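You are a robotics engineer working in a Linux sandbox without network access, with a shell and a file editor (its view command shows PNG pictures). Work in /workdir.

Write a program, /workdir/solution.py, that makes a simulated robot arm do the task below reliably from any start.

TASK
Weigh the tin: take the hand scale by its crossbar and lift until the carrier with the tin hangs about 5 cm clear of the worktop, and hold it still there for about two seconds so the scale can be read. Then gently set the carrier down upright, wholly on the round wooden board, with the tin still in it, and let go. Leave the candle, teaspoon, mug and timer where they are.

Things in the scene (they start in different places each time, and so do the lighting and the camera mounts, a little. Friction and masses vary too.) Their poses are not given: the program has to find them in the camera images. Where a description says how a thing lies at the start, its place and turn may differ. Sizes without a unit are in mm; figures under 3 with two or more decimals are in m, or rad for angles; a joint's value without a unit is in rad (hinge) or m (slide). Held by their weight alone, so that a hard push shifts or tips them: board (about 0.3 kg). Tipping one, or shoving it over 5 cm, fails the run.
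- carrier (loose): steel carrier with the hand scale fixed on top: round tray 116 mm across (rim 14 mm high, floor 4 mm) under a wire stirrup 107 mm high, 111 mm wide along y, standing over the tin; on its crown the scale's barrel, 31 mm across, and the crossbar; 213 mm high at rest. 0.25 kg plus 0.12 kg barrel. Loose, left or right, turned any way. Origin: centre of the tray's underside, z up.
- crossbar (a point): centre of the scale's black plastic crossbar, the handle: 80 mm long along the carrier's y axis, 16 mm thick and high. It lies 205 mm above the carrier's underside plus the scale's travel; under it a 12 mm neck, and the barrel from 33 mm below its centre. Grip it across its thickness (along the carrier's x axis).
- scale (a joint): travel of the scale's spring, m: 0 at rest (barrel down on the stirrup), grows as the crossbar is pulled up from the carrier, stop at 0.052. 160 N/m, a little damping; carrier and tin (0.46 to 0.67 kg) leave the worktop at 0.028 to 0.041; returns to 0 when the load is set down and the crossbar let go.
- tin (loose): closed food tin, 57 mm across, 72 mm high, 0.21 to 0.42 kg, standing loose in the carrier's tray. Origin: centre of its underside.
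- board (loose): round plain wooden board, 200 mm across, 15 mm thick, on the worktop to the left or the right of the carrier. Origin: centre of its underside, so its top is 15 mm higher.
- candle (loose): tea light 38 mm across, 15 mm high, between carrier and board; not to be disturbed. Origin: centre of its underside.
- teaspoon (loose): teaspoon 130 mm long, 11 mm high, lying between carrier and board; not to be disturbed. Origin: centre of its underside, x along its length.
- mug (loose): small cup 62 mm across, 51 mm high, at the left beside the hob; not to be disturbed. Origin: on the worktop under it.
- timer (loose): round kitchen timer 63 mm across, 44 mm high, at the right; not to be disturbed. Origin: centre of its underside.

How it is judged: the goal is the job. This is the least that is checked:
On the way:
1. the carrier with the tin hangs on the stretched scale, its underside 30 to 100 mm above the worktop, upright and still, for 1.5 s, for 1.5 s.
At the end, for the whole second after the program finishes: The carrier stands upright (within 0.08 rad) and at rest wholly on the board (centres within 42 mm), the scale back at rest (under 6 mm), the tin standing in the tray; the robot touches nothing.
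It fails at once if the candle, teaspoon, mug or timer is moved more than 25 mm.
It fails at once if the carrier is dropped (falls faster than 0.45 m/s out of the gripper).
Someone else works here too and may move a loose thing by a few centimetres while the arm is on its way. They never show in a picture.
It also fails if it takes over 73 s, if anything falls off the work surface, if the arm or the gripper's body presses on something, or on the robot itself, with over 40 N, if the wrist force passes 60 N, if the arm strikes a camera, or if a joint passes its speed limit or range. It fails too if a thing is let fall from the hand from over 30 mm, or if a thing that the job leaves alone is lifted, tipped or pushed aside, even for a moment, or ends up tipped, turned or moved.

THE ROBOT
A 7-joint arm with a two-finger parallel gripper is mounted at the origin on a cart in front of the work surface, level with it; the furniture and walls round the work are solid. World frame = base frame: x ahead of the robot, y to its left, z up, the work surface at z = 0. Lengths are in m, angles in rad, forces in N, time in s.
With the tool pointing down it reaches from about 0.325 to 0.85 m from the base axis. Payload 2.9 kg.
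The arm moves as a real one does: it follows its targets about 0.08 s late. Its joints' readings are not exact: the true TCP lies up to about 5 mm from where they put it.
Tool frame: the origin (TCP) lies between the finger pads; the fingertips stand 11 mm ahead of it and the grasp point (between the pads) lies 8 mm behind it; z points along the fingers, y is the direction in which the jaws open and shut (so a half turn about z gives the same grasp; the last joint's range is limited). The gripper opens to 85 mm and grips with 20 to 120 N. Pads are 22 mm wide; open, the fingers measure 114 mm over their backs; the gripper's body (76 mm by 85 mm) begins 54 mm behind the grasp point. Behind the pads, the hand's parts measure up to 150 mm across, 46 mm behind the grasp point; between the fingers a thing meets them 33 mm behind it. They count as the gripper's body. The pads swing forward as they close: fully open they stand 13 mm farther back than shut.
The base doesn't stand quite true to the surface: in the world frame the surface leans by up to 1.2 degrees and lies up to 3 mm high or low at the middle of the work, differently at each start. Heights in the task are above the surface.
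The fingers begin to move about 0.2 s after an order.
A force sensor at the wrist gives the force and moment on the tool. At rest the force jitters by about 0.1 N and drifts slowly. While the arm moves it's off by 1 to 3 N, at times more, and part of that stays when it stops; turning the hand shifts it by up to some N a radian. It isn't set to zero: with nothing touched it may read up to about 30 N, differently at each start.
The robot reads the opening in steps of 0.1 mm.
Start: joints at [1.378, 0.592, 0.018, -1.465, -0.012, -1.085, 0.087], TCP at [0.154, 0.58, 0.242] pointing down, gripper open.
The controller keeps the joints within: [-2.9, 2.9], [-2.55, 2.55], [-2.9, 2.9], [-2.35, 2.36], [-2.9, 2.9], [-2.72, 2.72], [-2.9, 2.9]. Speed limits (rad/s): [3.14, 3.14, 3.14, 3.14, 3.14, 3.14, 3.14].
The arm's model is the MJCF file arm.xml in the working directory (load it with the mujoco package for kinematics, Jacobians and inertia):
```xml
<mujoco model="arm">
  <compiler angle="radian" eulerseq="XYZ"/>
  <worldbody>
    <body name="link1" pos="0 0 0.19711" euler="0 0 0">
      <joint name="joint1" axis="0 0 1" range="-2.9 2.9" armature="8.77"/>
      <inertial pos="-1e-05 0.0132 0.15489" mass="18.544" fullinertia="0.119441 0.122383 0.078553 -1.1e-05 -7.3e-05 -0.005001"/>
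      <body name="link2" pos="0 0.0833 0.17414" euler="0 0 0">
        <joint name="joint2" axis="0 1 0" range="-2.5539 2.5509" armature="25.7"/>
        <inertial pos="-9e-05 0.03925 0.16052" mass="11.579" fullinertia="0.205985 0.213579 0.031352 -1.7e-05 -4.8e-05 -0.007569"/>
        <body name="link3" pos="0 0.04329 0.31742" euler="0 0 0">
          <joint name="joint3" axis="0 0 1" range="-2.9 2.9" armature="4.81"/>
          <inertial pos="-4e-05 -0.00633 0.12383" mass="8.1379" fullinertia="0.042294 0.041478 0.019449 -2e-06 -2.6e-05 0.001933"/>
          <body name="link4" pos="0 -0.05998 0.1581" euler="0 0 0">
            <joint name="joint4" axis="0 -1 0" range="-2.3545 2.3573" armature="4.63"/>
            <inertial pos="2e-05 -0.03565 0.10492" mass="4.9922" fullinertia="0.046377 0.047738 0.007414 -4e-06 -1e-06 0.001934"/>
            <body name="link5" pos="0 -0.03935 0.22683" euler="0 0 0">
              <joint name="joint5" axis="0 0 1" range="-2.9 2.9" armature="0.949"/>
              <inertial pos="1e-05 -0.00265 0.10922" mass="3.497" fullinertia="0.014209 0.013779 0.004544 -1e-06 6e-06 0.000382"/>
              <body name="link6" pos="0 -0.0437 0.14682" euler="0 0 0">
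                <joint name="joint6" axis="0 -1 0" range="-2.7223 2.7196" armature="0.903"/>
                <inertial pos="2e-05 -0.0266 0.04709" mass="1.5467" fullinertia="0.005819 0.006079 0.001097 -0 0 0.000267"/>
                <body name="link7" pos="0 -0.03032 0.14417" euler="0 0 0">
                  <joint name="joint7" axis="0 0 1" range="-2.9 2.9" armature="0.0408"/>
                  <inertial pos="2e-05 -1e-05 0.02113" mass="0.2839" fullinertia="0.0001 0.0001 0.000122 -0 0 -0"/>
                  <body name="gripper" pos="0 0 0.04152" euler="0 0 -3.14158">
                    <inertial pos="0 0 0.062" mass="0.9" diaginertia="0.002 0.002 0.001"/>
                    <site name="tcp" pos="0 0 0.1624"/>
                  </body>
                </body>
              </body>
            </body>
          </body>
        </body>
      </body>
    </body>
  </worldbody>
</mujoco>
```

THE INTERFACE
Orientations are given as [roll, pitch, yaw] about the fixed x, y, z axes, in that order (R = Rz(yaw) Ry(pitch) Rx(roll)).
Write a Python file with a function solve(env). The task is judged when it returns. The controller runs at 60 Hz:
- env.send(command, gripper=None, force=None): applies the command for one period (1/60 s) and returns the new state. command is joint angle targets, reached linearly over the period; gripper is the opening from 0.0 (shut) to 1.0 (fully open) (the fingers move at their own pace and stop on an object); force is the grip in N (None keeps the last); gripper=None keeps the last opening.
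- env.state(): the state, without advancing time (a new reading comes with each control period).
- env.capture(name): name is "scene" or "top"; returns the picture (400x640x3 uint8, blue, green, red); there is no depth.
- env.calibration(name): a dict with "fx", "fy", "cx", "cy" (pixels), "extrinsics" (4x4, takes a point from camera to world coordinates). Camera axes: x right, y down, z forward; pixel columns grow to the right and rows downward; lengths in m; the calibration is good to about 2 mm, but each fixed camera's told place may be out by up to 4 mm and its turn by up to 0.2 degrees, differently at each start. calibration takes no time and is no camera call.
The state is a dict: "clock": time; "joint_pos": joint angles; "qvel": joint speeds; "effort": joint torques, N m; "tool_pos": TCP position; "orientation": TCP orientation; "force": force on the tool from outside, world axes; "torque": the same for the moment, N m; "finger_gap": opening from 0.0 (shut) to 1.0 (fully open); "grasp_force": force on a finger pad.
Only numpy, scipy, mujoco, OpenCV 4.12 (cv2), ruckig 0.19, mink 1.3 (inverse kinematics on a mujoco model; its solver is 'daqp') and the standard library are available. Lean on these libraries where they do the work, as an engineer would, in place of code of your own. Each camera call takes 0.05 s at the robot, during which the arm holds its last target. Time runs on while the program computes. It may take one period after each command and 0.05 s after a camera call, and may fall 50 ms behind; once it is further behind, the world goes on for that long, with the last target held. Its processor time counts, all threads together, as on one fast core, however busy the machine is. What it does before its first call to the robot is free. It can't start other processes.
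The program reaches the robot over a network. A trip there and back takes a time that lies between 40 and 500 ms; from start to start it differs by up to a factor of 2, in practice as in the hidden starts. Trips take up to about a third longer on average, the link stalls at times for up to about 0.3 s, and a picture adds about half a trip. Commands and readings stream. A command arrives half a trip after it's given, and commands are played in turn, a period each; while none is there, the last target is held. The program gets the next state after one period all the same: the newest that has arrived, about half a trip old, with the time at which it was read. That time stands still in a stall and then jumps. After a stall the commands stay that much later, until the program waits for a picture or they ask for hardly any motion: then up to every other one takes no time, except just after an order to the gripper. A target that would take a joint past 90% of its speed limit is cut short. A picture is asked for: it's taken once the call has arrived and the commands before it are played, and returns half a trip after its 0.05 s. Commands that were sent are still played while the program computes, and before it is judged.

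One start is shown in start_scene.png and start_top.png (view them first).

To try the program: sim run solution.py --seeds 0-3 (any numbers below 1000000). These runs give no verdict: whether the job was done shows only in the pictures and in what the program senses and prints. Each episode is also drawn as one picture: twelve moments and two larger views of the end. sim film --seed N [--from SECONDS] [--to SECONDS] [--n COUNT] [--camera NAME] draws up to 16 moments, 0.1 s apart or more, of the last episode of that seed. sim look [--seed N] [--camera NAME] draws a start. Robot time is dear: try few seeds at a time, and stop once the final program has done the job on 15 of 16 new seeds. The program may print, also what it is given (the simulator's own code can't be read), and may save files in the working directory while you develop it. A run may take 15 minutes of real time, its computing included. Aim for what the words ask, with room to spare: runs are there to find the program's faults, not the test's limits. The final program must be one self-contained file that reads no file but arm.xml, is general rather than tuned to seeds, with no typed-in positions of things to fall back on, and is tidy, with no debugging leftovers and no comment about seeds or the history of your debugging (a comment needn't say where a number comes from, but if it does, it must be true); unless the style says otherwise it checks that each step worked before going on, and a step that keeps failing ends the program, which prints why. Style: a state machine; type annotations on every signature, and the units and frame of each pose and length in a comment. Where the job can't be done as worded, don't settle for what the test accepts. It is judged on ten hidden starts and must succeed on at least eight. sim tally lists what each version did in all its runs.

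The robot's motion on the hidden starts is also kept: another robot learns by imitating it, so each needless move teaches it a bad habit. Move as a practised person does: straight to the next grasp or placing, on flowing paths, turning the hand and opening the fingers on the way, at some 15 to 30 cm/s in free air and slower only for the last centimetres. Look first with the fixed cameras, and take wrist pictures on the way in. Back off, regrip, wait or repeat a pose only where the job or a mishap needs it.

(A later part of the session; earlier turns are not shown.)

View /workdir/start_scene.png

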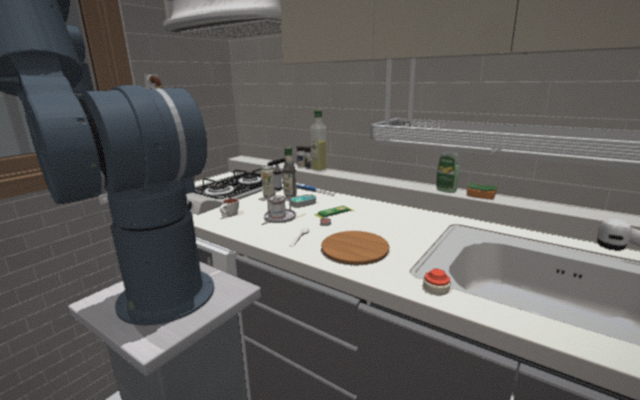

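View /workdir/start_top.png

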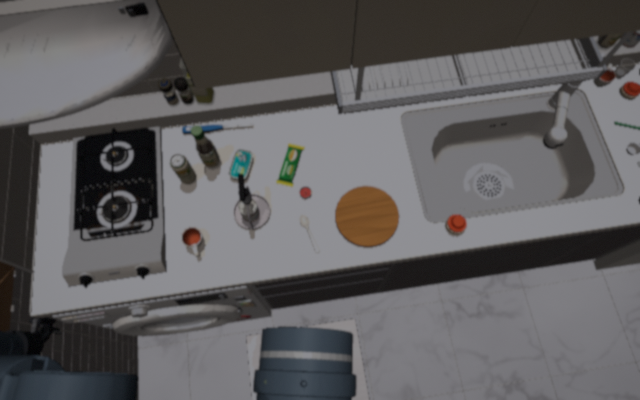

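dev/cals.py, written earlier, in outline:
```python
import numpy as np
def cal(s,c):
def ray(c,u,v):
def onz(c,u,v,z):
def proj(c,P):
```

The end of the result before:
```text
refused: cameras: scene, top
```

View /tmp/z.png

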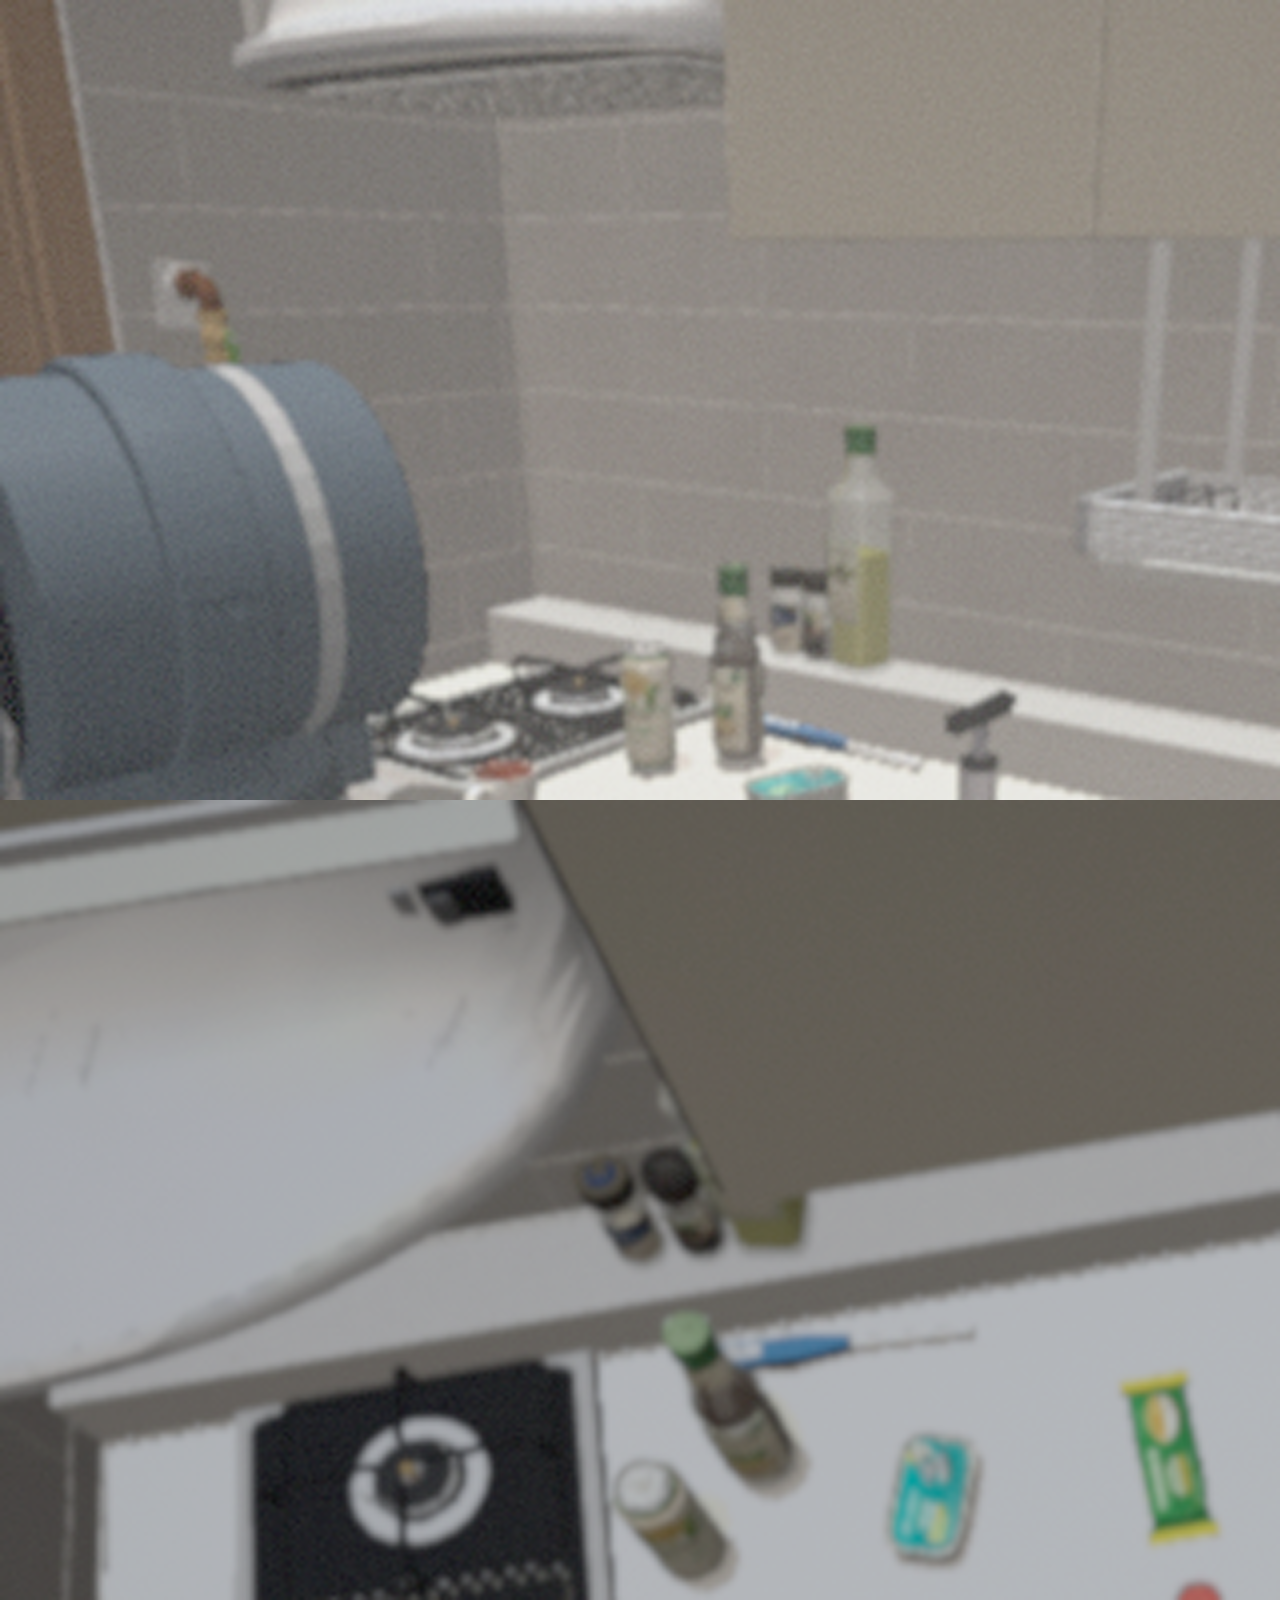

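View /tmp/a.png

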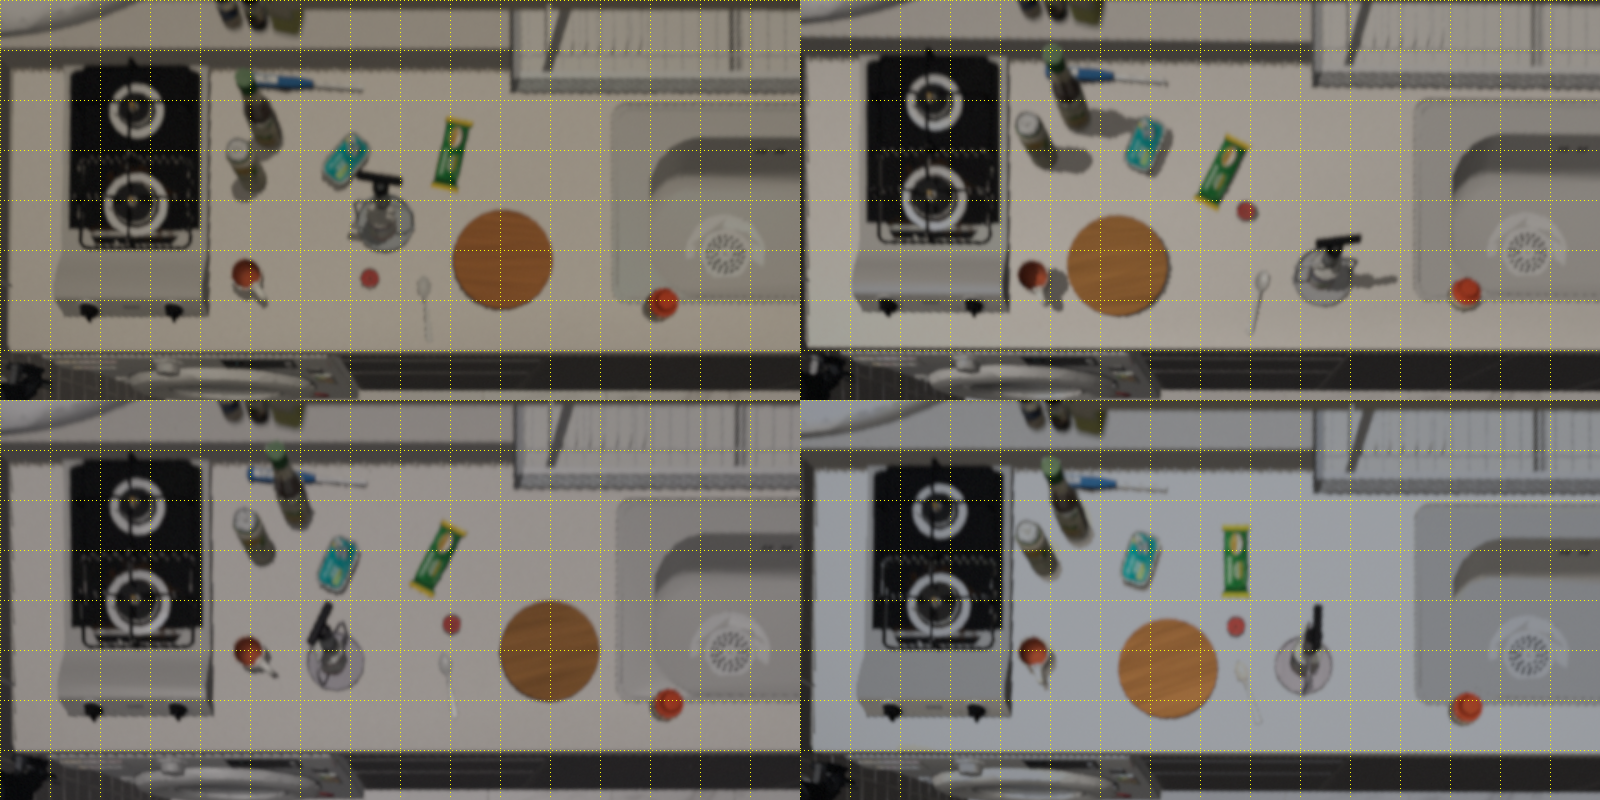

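```bash
cd /workdir; time (for s in $(seq 9 60); do for c in top; do p=$(sim look --seed $s --camera $c | awk '{print $2}'); mv $p dev/look/${s}_$c.png; done; done); ls dev/look | wc -l
cat > dev/selfcal.py <<'E'
import cv2,numpy as np,pickle,glob
from cals import *
sift=cv2.SIFT_create(contrastThreshold=0.01)
def feats(im):
    g=cv2.createCLAHE(3,(4,4)).apply(cv2.cvtColor(im,cv2.COLOR_BGR2GRAY)); return sift.detectAndCompute(g,None)
refs=[]
for s in range(1,5):
    k,d=feats(cv2.imread(f'look/{s}_top.png')); c=cal(s,'top')
    P=np.array([onz(c,*p.pt,0) for p in k])
    m=(P[:,0]>.28)&(P[:,0]<.87)&((P[:,1]>.37)&(P[:,1]<.8)|(P[:,1]<-.42)&(P[:,1]>-1.1))
    refs.append((P[m],d[m]))
out={s:cal(s,'top') for s in range(1,5)}
c=cal(1,'top');K=np.array([[c['fx'],0,c['cx']],[0,c['fy'],c['cy']],[0,0,1]])
for f in glob.glob('look/*_top.png'):
    s=int(f.split('/')[1].split('_')[0])
    if s<5: continue
    k,d=feats(cv2.imread(f));A=[];B=[]
    for P,D in refs:
        for a,b in cv2.BFMatcher().knnMatch(D,d,k=2):
            if a.distance<.75*b.distance: A.append(P[a.queryIdx]);B.append(k[a.trainIdx].pt)
    A=np.array(A);B=np.array(B)
    from scipy.optimize import least_squares
    from scipy.spatial.transform import Rotation as Ro
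    def mk(p):
        E=c['extrinsics'].copy();E[:3,:3]=Ro.from_rotvec(p[:3]).as_matrix()@E[:3,:3];E[:3,3]+=p[3:];return dict(c,extrinsics=E)
    p=np.zeros(6)
    for fs in (10,3,1): p=least_squares(lambda p:np.r_[(proj(mk(p),A)-B).ravel(),p[3:]/.02],p,loss='cauchy',f_scale=fs).x
    out[s]=mk(p)
    r=np.linalg.norm(proj(out[s],A)-B,axis=1)
    if np.median(r)>1.2: print(s,len(A),np.median(r))
pickle.dump(out,open('topcals.pkl','wb'))
X,Y=np.meshgrid(np.arange(.8,0.28,-.003),np.arange(.45,-.5,-.003),indexing='ij')
ims=[]
for s in range(1,61):
    uv=proj(out[s],np.stack([X,Y,0*X],-1)).astype(np.float32)
    im=cv2.remap(cv2.imread(f'look/{s}_top.png'),uv,None,cv2.INTER_LINEAR);cv2.putText(im,str(s),(2,14),0,.5,(0,255,255));ims.append(im)
cv2.imwrite('/tmp/a.png',np.vstack([np.hstack(ims[i:i+6]) for i in range(0,60,6)]))
E
cd dev; python selfcal.py
```

View /tmp/a.png

```text
68
14 547 2.043230556045035
37 619 1.8389930671207562
34 651 1.8398965682947184
5 584 1.7984465818516786
27 627 1.8506285408296737
25 564 1.8493626554028588
44 610 1.7434907078074176
17 617 1.845369242871818
53 558 2.038060902994951
39 591 1.8961688993957169
16 575 1.9500494025810704
11 518 2.005398293667631
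32 601 1.710206886802129
26 578 2.0123187239671814
45 512 1.8512424317501908
51 565 1.7926948197593242
36 574 2.021734685824238
10 603 1.6929327514922834
43 604 1.8725718861813525
60 532 1.9023749247512578
50 573 1.8097837109771548
33 564 1.8412086402279846
49 575 2.07049168036549
59 596 1.7264906870192311
30 536 2.0182417795220156
29 618 1.8017267236362158
13 611 1.8905166107901028
21 586 1.9659235240444304
7 593 1.7538166556699872
42 503 2.134382427991875
55 570 1.9496785897304134
9 548 2.1031492570788464
54 623 1.912139501797985
48 622 1.8899312103359396
8 567 1.7970428385844124
41 615 1.8273713691682762
18 592 1.9193087649772376
22 554 1.6488913893584347
38 535 2.1577170646415156
19 626 1.9450900161193432
28 662 2.024427002944898
6 530 1.819663173820794
58 622 1.855633974044144
35 636 1.9238512500287102
46 553 1.8770160400277345
15 548 1.939714746907426
23 534 1.9439993167973046
20 402 1.950769534096759
40 555 2.0383431453150367
52 493 1.8010940298316662
47 611 2.005938517074901
12 606 1.7947669641255088
31 505 1.971326384112845
24 566 1.8426367824425318
57 563 2.0507252108953216
56 639 1.758920393391492

real	7m54.548s
user	0m2.867s
sys	0m1.679s
```

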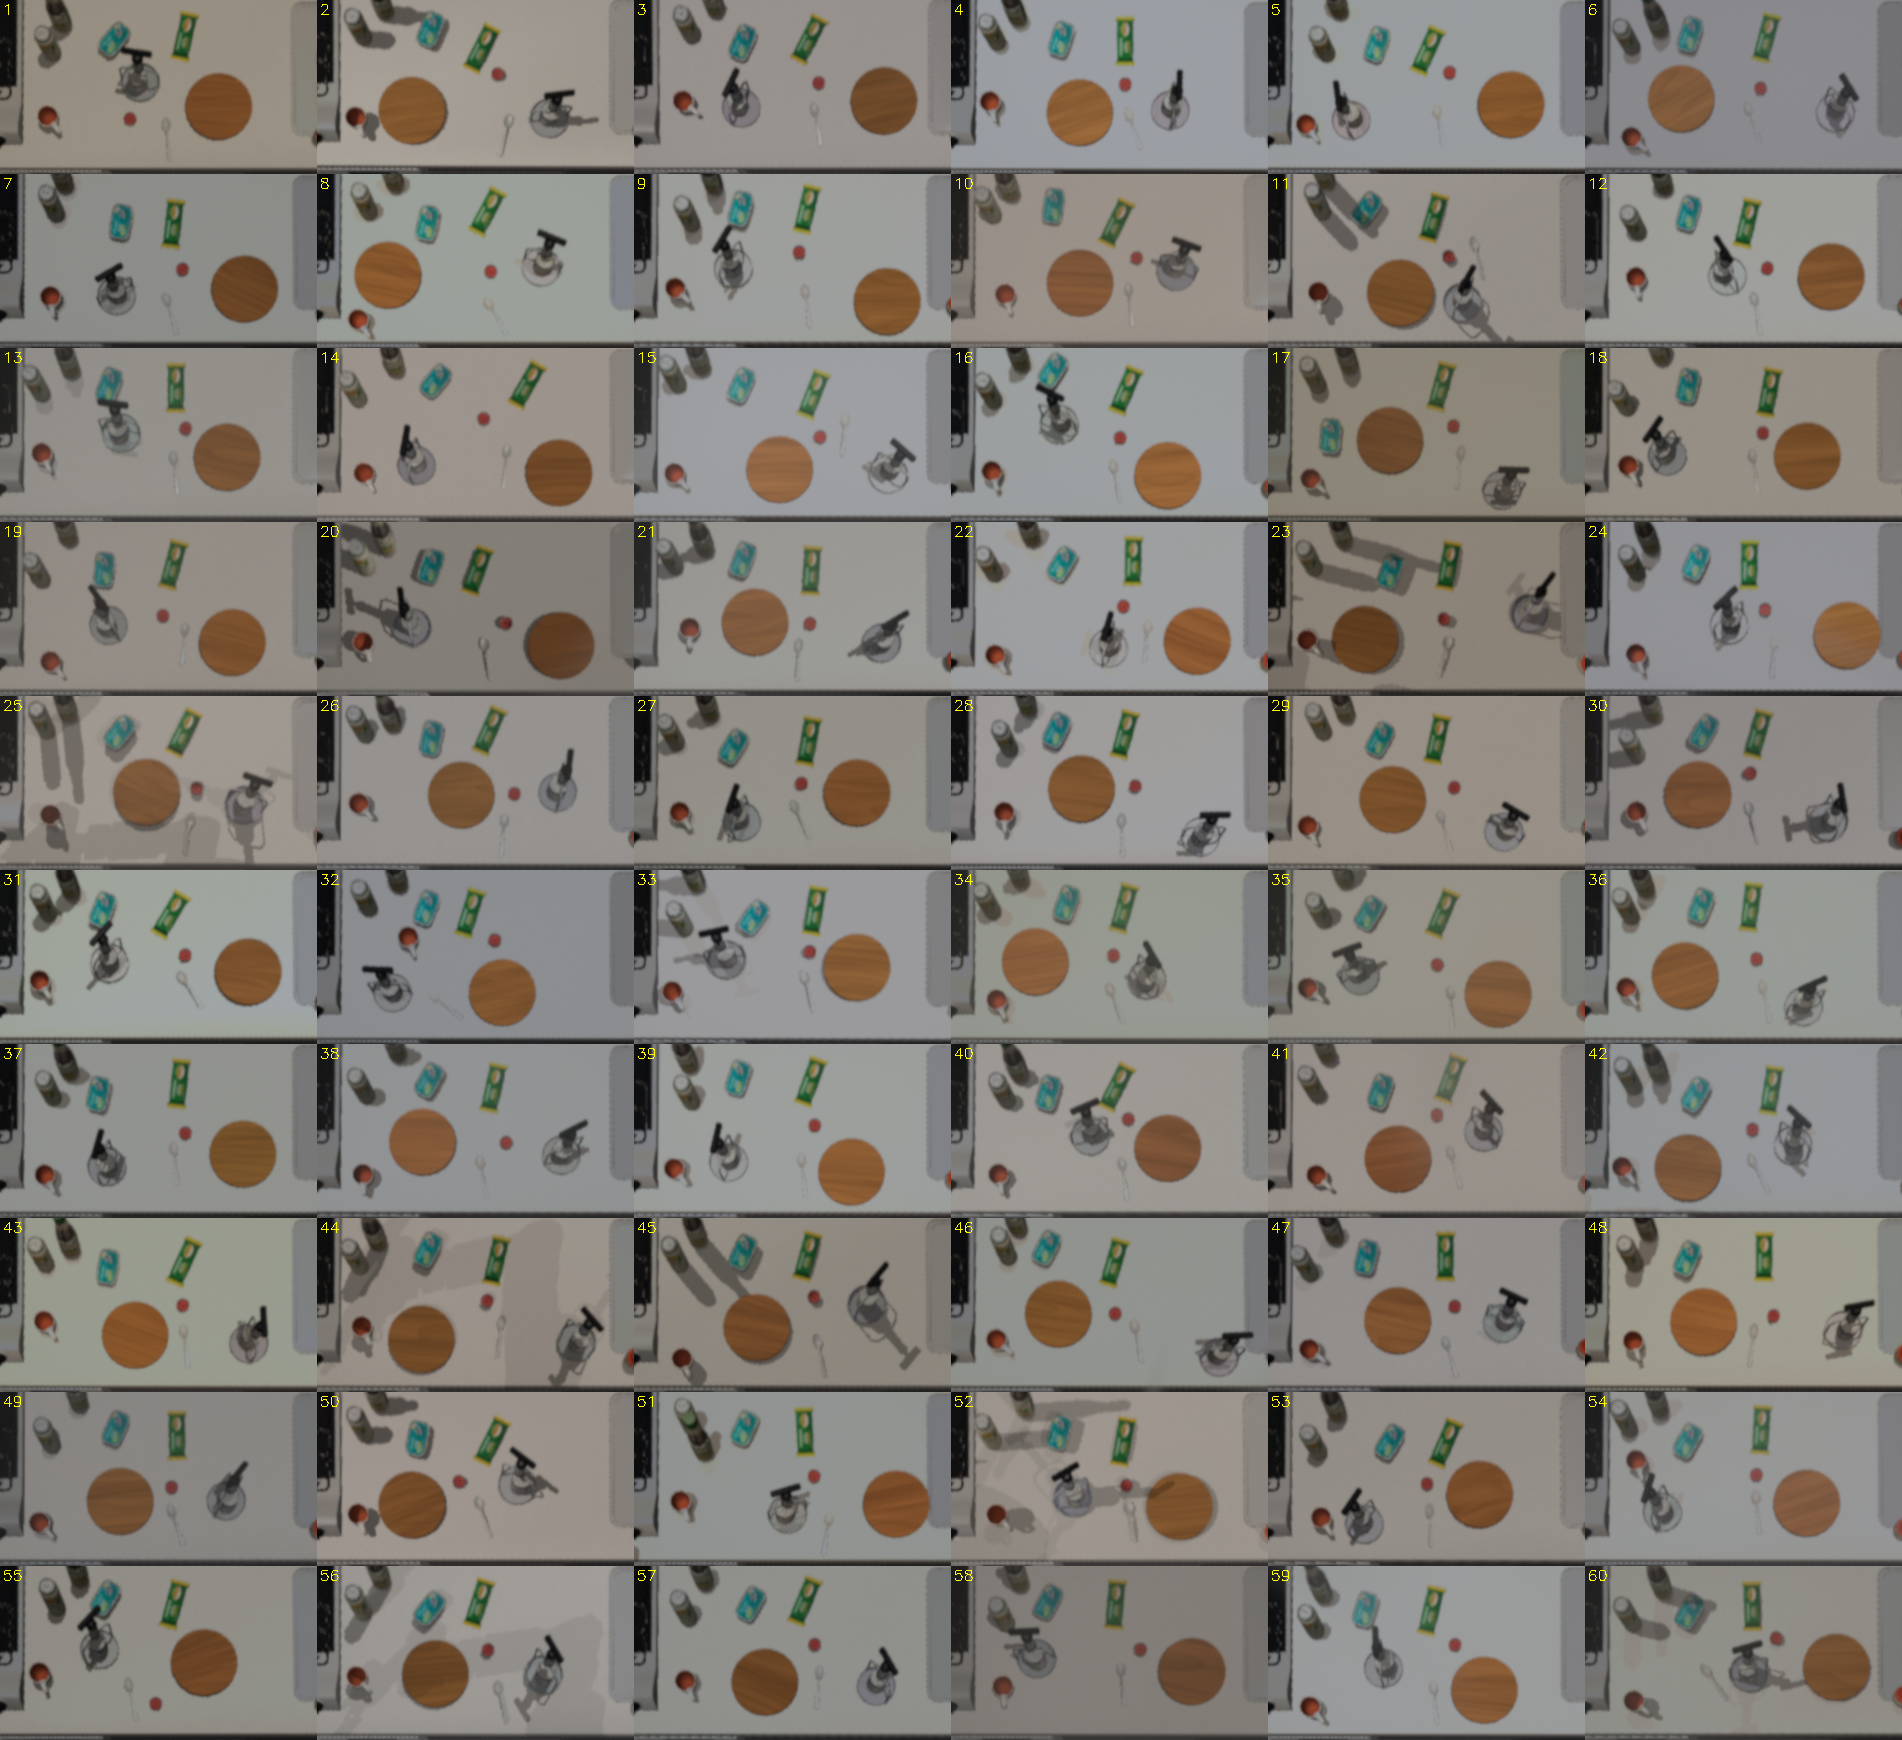

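```bash
cd /workdir/dev; cat > vis.py <<'E'
import cv2, numpy as np
from dataclasses import dataclass
cv2.setNumThreads(1)
BAR_Z=.205; BAR_HALF=np.array([.008,.04,.008]); TRAY_R=.058; BOARD_R=.1
WORK=np.array([[.32,-.48],[.68,.36]])
def rot_z(a):
    c,s=np.cos(a),np.sin(a); return np.array([[c,-s,0],[s,c,0],[0,0,1]])
def box(half): return np.array([[x,y,z] for x in (-1,1) for y in (-1,1) for z in (-1,1)])*half
def circle(r,z,n=48):
    a=np.linspace(0,2*np.pi,n,endpoint=False); return np.c_[r*np.cos(a),r*np.sin(a),np.full(n,z)]
def grid(lo,hi,step):
    X,Y=np.meshgrid(np.arange(lo[0],hi[0]+step/2,step),np.arange(lo[1],hi[1]+step/2,step),indexing='ij'); return np.stack([X,Y,0*X],-1)
class View:
    def __init__(s,img,cal):
        s.img=img; E=np.asarray(cal['extrinsics']); s.R=E[:3,:3]; s.o=E[:3,3]
        s.f=np.array([cal['fx'],cal['fy']]); s.c=np.array([cal['cx'],cal['cy']])
        im=img.astype(np.float32)+10
        s.light=np.log(im.max(2)); s.wood=np.log(im[...,2]/im[...,0])
    def project(s,P):
        p=(P-s.o)@s.R; return (p[...,:2]/p[...,2:]*s.f+s.c).astype(np.float32)
def sample(ch,px): return cv2.remap(ch,px.astype(np.float32),None,cv2.INTER_LINEAR,borderMode=cv2.BORDER_REPLICATE)
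def ring_kernel(r,step,w=.003):
    n=int((r+.015)/step); d=np.hypot(*np.mgrid[-n:n+1,-n:n+1])*step
    return lambda q:(lambda k:(k/k.sum()).astype(np.float32))(np.exp(-.5*((d-q)/w)**2))
def outline(view,solid,spacing=1.5):
    h=cv2.convexHull(view.project(solid))[:,0]; h=np.vstack([h,h[:1]]).astype(float)
    seg=np.diff(h,axis=0); L=np.linalg.norm(seg,axis=1); s=np.r_[0,np.cumsum(L)]
    t=np.arange(spacing/2,s[-1],spacing); i=np.searchsorted(s,t)-1; d=seg[i]/L[i,None]
    return h[i]+d*(t-s[i])[:,None], np.c_[d[:,1],-d[:,0]]
def bar_score(v,centre,yaw,offs):
    p,n=outline(v,box(BAR_HALF)@rot_z(yaw).T+centre+[0,0,BAR_Z])
    barrel=cv2.convexHull(v.project(np.vstack([circle(.018,.174,12),circle(.018,.107,12)])+centre))
    keep=np.array([cv2.pointPolygonTest(barrel,tuple(q),False)<0 for q in p+n]); p,n=p[keep],n[keep]
    c=centre+[0,0,BAR_Z]; sh=(v.project(c+offs)-v.project(c))[:,None]
    d=sample(v.light,p+sh+1.2*n)-sample(v.light,p+sh-1.2*n)
    return np.sqrt(np.clip(d,0,None)+.05).mean(1)-np.sqrt(.05)
def find_carrier(v,dbg=False):
    step=.003; G=grid(WORK[0]-.07,WORK[1]+.07,step)
    thin=np.minimum(cv2.morphologyEx(v.light,cv2.MORPH_BLACKHAT,np.ones((5,5))),.25)
    k=ring_kernel(TRAY_R,step,.002)
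    ring=cv2.filter2D(sample(thin,v.project(G+[0,0,.009])),-1,k(.056)-.5*k(.064)-.5*k(.048))
    L=sample(v.light,v.project(G+[0,0,BAR_Z]))
    dark=np.clip(np.median(L)-cv2.erode(cv2.blur(L,(4,4)),np.ones((3,3))),0,.7)
    m=ring*dark; m[:23]=0;m[-23:]=0;m[:,:23]=0;m[:,-23:]=0
    pk=np.argwhere((m==cv2.dilate(m,np.ones((11,11))))&(m>0)); pk=pk[np.argsort(-m[tuple(pk.T)])[:3]]
    out=[]
    for ij in pk:
        c=G[tuple(ij)]; 
        offs=grid([-.008]*2,[.008]*2,.002).reshape(-1,3); yaws=np.radians(np.arange(0,180,6))
        S=np.array([bar_score(v,c,y,offs) for y in yaws]); a,b=np.unravel_index(S.argmax(),S.shape)
        c1=c+offs[b]; y1=yaws[a]
        offs=grid([-.003]*2,[.003]*2,.0005).reshape(-1,3); yaws=y1+np.radians(np.arange(-6,6.1,1))
        S=np.array([bar_score(v,c1,y,offs) for y in yaws]); a,b=np.unravel_index(S.argmax(),S.shape)
        out.append((ring[tuple(ij)],S.max(),c1+offs[b],yaws[a],c))
    return out
def find_board(v):
    step=.003; G=grid(WORK[0]-.11,WORK[1]+.11,step)
    W=sample(v.wood,v.project(G+[0,0,.008])); W=np.clip((W-np.median(W))/.4,0,1)
    k=ring_kernel(BOARD_R,step); m=cv2.filter2D(W,-1,k(.095)-k(.107))
    ij=np.unravel_index(m.argmax(),m.shape); return m.max(),G[ij]
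if __name__=='__main__':
    import pickle,time
    np.set_printoptions(precision=3,suppress=True)
    cals=pickle.load(open('topcals.pkl','rb')); ims=[]
    for s in range(1,61):
        im=cv2.imread(f'look/{s}_top.png'); t=time.process_time(); v=View(im,cals[s]); o=find_carrier(v); b=find_board(v); t=time.process_time()-t
        r,sc,c,y,c0=o[0]
        print(s,f'{t:.2f} ring {r:.3f} bar {sc:.2f}',c[:2],round(np.degrees(y)),((c-c0)*1e3)[:2].round(),'| others',[(round(float(a[0]),3),round(float(a[1]),2)) for a in o[1:]],f'board {b[0]:.2f}',b[1][:2])
        u=v.project(c+[0,0,.1]).astype(int)-[32,32]; cr=cv2.resize(im[u[1]:u[1]+64,u[0]:u[0]+64],None,fx=3,fy=3,interpolation=cv2.INTER_CUBIC)
        for sol in (box(BAR_HALF)@rot_z(y).T+c+[0,0,BAR_Z],circle(.057,.009)+c):
            for q in outline(v,sol,3)[0]: cv2.circle(cr,tuple(((q-u+.5)*3-.5).round().astype(int)),0,(0,255,255))
        cv2.putText(cr,str(s),(2,14),0,.5,(0,255,255));ims.append(cr)
    cv2.imwrite('/tmp/a.png',np.vstack([np.hstack(ims[i:i+10]) for i in range(0,60,10)]))
E
python vis.py
```

View /tmp/a.png

```text
1 0.24 ring 0.061 bar 0.53 [0.552 0.031] 172 [ 2. -1.] | others [(0.02, 0.36), (0.019, 0.31)] board 0.87 [ 0.48  -0.203]
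2 0.21 ring 0.055 bar 0.58 [ 0.44  -0.244] 10 [-6.  3.] | others [(0.023, 0.31), (0.023, 0.33)] board 0.87 [0.468 0.163]
3 0.23 ring 0.045 bar 0.57 [0.466 0.128] 69 [-9.  0.] | others [(0.022, 0.48), (0.022, 0.36)] board 0.85 [ 0.495 -0.296]
4 0.20 ring 0.054 bar 0.67 [ 0.465 -0.199] 76 [-2.  6.] | others [(0.025, 0.34), (0.023, 0.36)] board 0.90 [0.462 0.064]
5 0.14 ring 0.069 bar 0.65 [0.436 0.199] 102 [-1. -1.] | others [(0.028, 0.29), (0.024, 0.36)] board 0.88 [ 0.486 -0.275]
6 0.19 ring 0.083 bar 0.44 [ 0.461 -0.296] 118 [1. 2.] | others [(0.027, 0.28), (0.026, 0.24)] board 0.86 [0.504 0.163]
7 0.19 ring 0.058 bar 0.53 [0.436 0.099] 34 [ 3. -3.] | others [(0.036, 0.26), (0.03, 0.29)] board 0.87 [ 0.453 -0.281]
8 0.23 ring 0.079 bar 0.51 [ 0.52  -0.219] 157 [0. 1.] | others [(0.029, 0.33), (0.028, 0.27)] board 0.90 [0.495 0.238]
9 0.23 ring 0.082 bar 0.55 [0.521 0.15 ] 62 [ 6. -3.] | others [(0.047, 0.26), (0.031, 0.38)] board 0.88 [ 0.417 -0.308]
10 0.20 ring 0.039 bar 0.46 [ 0.505 -0.223] 158 [-3.  0.] | others [(0.022, 0.25), (0.013, 0.22)] board 0.85 [0.471 0.064]
11 0.19 ring 0.084 bar 0.67 [ 0.411 -0.134] 74 [ 2. -2.] | others [(0.027, 0.23), (0.02, 0.34)] board 0.87 [0.441 0.055]
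12 0.21 ring 0.089 bar 0.65 [0.49  0.025] 118 [-4.  2.] | others [(0.03, 0.31), (0.025, 0.42)] board 0.86 [ 0.492 -0.287]
13 0.21 ring 0.062 bar 0.45 [0.542 0.089] 168 [ 1. -1.] | others [(0.021, 0.22), (0.021, 0.26)] board 0.85 [ 0.471 -0.23 ]
14 0.22 ring 0.030 bar 0.30 [0.63  0.342] 90 [  5. -11.] | others [(0.029, 0.68), (0.035, 0.25)] board 0.86 [ 0.426 -0.272]
15 0.22 ring 0.088 bar 0.43 [ 0.424 -0.309] 137 [3. 1.] | others [(0.023, 0.2), (0.021, 0.25)] board 0.87 [0.435 0.013]
16 0.23 ring 0.059 bar 0.57 [0.57  0.125] 148 [1. 0.] | others [(0.032, 0.23), (0.027, 0.29)] board 0.89 [ 0.417 -0.197]
17 0.23 ring 0.054 bar 0.48 [ 0.377 -0.248] 0 [4. 2.] | others [(0.032, 0.26), (0.023, 0.25)] board 0.85 [0.522 0.085]
18 0.22 ring 0.055 bar 0.55 [0.474 0.202] 58 [-4.  2.] | others [(0.036, 0.22), (0.023, 0.34)] board 0.87 [ 0.474 -0.215]
19 0.23 ring 0.023 bar 0.55 [0.483 0.125] 118 [-4.  0.] | others [(0.019, 0.23), (0.029, 0.26)] board 0.88 [ 0.438 -0.245]
20 0.22 ring 0.080 bar 0.70 [0.476 0.159] 106 [ -9. -11.] | others [(0.024, 0.34), (0.024, 0.31)] board 0.86 [ 0.429 -0.278]
21 0.18 ring 0.064 bar 0.54 [ 0.436 -0.29 ] 33 [ 3. -2.] | others [(0.021, 0.23), (0.025, 0.19)] board 0.86 [0.498 0.088]
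22 0.17 ring 0.070 bar 0.59 [ 0.414 -0.023] 86 [-5. -2.] | others [(0.027, 0.31), (0.025, 0.3)] board 0.87 [ 0.441 -0.287]
23 0.19 ring 0.078 bar 0.75 [ 0.519 -0.328] 58 [-4.  9.] | others [(0.036, 0.38), (0.033, 0.38)] board 0.87 [0.447 0.16 ]
24 0.17 ring 0.082 bar 0.49 [0.493 0.018] 46 [3. 1.] | others [(0.031, 0.31), (0.03, 0.3)] board 0.88 [ 0.459 -0.332]
25 0.19 ring 0.058 bar 0.44 [ 0.472 -0.279] 162 [6. 1.] | others [(0.019, 0.22), (0.017, 0.23)] board 0.84 [0.51  0.013]
26 0.19 ring 0.040 bar 0.60 [ 0.506 -0.265] 77 [-2.  3.] | others [(0.024, 0.29), (0.022, 0.28)] board 0.85 [0.501 0.019]
27 0.20 ring 0.053 bar 0.64 [0.423 0.127] 75 [ 2. -2.] | others [(0.03, 0.35), (0.036, 0.23)] board 0.86 [ 0.507 -0.215]
28 0.20 ring 0.073 bar 0.55 [ 0.38  -0.298] 3 [4. 0.] | others [(0.036, 0.33), (0.044, 0.28)] board 0.86 [0.519 0.058]
29 0.16 ring 0.052 bar 0.51 [ 0.39  -0.253] 150 [-2.  3.] | others [(0.028, 0.33), (0.027, 0.34)] board 0.87 [0.489 0.076]
30 0.18 ring 0.096 bar 0.61 [ 0.42  -0.278] 95 [-1. -2.] | others [(0.036, 0.49), (0.027, 0.22)] board 0.86 [0.504 0.112]
31 0.15 ring 0.084 bar 0.51 [0.524 0.121] 54 [ 6. -2.] | others [(0.032, 0.31), (0.026, 0.34)] board 0.88 [ 0.492 -0.29 ]
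32 0.19 ring 0.063 bar 0.57 [0.431 0.224] 175 [1. 0.] | others [(0.047, 0.25), (0.029, 0.35)] board 0.90 [ 0.432 -0.104]
33 0.21 ring 0.070 bar 0.53 [0.525 0.172] 12 [-4. -1.] | others [(0.041, 0.31), (0.027, 0.29)] board 0.87 [ 0.507 -0.215]
34 0.19 ring 0.064 bar 0.47 [ 0.467 -0.135] 117 [-2.  1.] | others [(0.028, 0.23), (0.02, 0.22)] board 0.85 [0.522 0.196]
35 0.15 ring 0.048 bar 0.43 [0.483 0.174] 20 [-1. -2.] | others [(0.027, 0.26), (0.042, 0.21)] board 0.83 [ 0.426 -0.239]
36 0.17 ring 0.072 bar 0.52 [ 0.394 -0.203] 26 [6. 2.] | others [(0.023, 0.33), (0.023, 0.43)] board 0.88 [0.483 0.151]
37 0.22 ring 0.057 bar 0.63 [0.433 0.129] 78 [ 3. -2.] | others [(0.027, 0.31), (0.038, 0.25)] board 0.87 [ 0.468 -0.275]
38 0.22 ring 0.065 bar 0.54 [ 0.467 -0.279] 32 [1. 1.] | others [(0.042, 0.23), (0.027, 0.26)] board 0.89 [0.504 0.133]
39 0.22 ring 0.076 bar 0.62 [0.442 0.166] 81 [-1. -1.] | others [(0.034, 0.41), (0.031, 0.29)] board 0.88 [ 0.417 -0.2  ]
40 0.21 ring 0.072 bar 0.44 [0.524 0.035] 24 [1. 3.] | others [(0.029, 0.27), (0.023, 0.43)] board 0.85 [ 0.486 -0.197]
41 0.20 ring 0.042 bar 0.45 [ 0.536 -0.195] 129 [ 1. -2.] | others [(0.033, 0.24), (0.029, 0.28)] board 0.85 [0.453 0.061]
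42 0.20 ring 0.073 bar 0.43 [ 0.497 -0.172] 133 [4. 0.] | others [(0.019, 0.26), (0.026, 0.19)] board 0.87 [0.426 0.142]
43 0.20 ring 0.053 bar 0.63 [ 0.422 -0.292] 90 [1. 0.] | others [(0.028, 0.32), (0.035, 0.25)] board 0.90 [0.447 0.046]
44 0.19 ring 0.092 bar 0.53 [ 0.426 -0.323] 128 [2. 2.] | others [(0.031, 0.34), (0.028, 0.31)] board 0.88 [0.435 0.136]
45 0.17 ring 0.072 bar 0.70 [ 0.535 -0.244] 61 [-0.  3.] | others [(0.024, 0.29), (0.024, 0.36)] board 0.88 [0.471 0.082]
46 0.17 ring 0.070 bar 0.56 [ 0.384 -0.352] 9 [2. 0.] | others [(0.048, 0.24), (0.024, 0.32)] board 0.88 [0.51 0.13]
47 0.20 ring 0.074 bar 0.52 [ 0.483 -0.25 ] 157 [-1.  3.] | others [(0.029, 0.29), (0.028, 0.27)] board 0.87 [0.492 0.061]
48 0.20 ring 0.065 bar 0.59 [ 0.462 -0.321] 17 [2. 1.] | others [(0.048, 0.23), (0.033, 0.55)] board 0.88 [0.486 0.094]
49 0.20 ring 0.044 bar 0.59 [ 0.471 -0.227] 60 [-2. -2.] | others [(0.023, 0.21), (0.024, 0.26)] board 0.87 [0.471 0.091]
50 0.19 ring 0.057 bar 0.54 [ 0.514 -0.149] 136 [-6.  2.] | others [(0.032, 0.34), (0.024, 0.34)] board 0.88 [0.459 0.166]
51 0.21 ring 0.054 bar 0.51 [ 0.433 -0.011] 21 [ 0. -1.] | others [(0.025, 0.32), (0.033, 0.26)] board 0.88 [ 0.462 -0.335]
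52 0.18 ring 0.050 bar 0.54 [0.481 0.083] 33 [-4.  3.] | others [(0.031, 0.32), (0.024, 0.29)] board 0.88 [ 0.456 -0.233]
53 0.19 ring 0.053 bar 0.58 [0.402 0.16 ] 58 [-1. -1.] | others [(0.042, 0.32), (0.026, 0.52)] board 0.88 [ 0.492 -0.182]
54 0.21 ring 0.068 bar 0.45 [0.441 0.217] 76 [ 2. -1.] | others [(0.029, 0.28), (0.024, 0.28)] board 0.86 [ 0.465 -0.212]
55 0.21 ring 0.076 bar 0.55 [0.551 0.149] 50 [ 4. -3.] | others [(0.031, 0.34), (0.032, 0.32)] board 0.87 [ 0.51  -0.161]
56 0.21 ring 0.061 bar 0.59 [ 0.472 -0.224] 116 [-1.  5.] | others [(0.036, 0.34), (0.023, 0.32)] board 0.86 [0.474 0.097]
57 0.19 ring 0.055 bar 0.57 [ 0.44  -0.272] 118 [1. 2.] | others [(0.022, 0.3), (0.021, 0.32)] board 0.88 [0.45  0.058]
58 0.20 ring 0.044 bar 0.42 [0.519 0.193] 1 [-2. -2.] | others [(0.028, 0.22), (0.021, 0.23)] board 0.83 [ 0.483 -0.269]
59 0.19 ring 0.050 bar 0.52 [0.49  0.103] 96 [ 0. -2.] | others [(0.043, 0.25), (0.03, 0.28)] board 0.88 [ 0.426 -0.197]
60 0.18 ring 0.059 bar 0.44 [ 0.48  -0.041] 14 [2. 2.] | others [(0.035, 0.2), (0.024, 0.19)] board 0.83 [ 0.495 -0.302]
```

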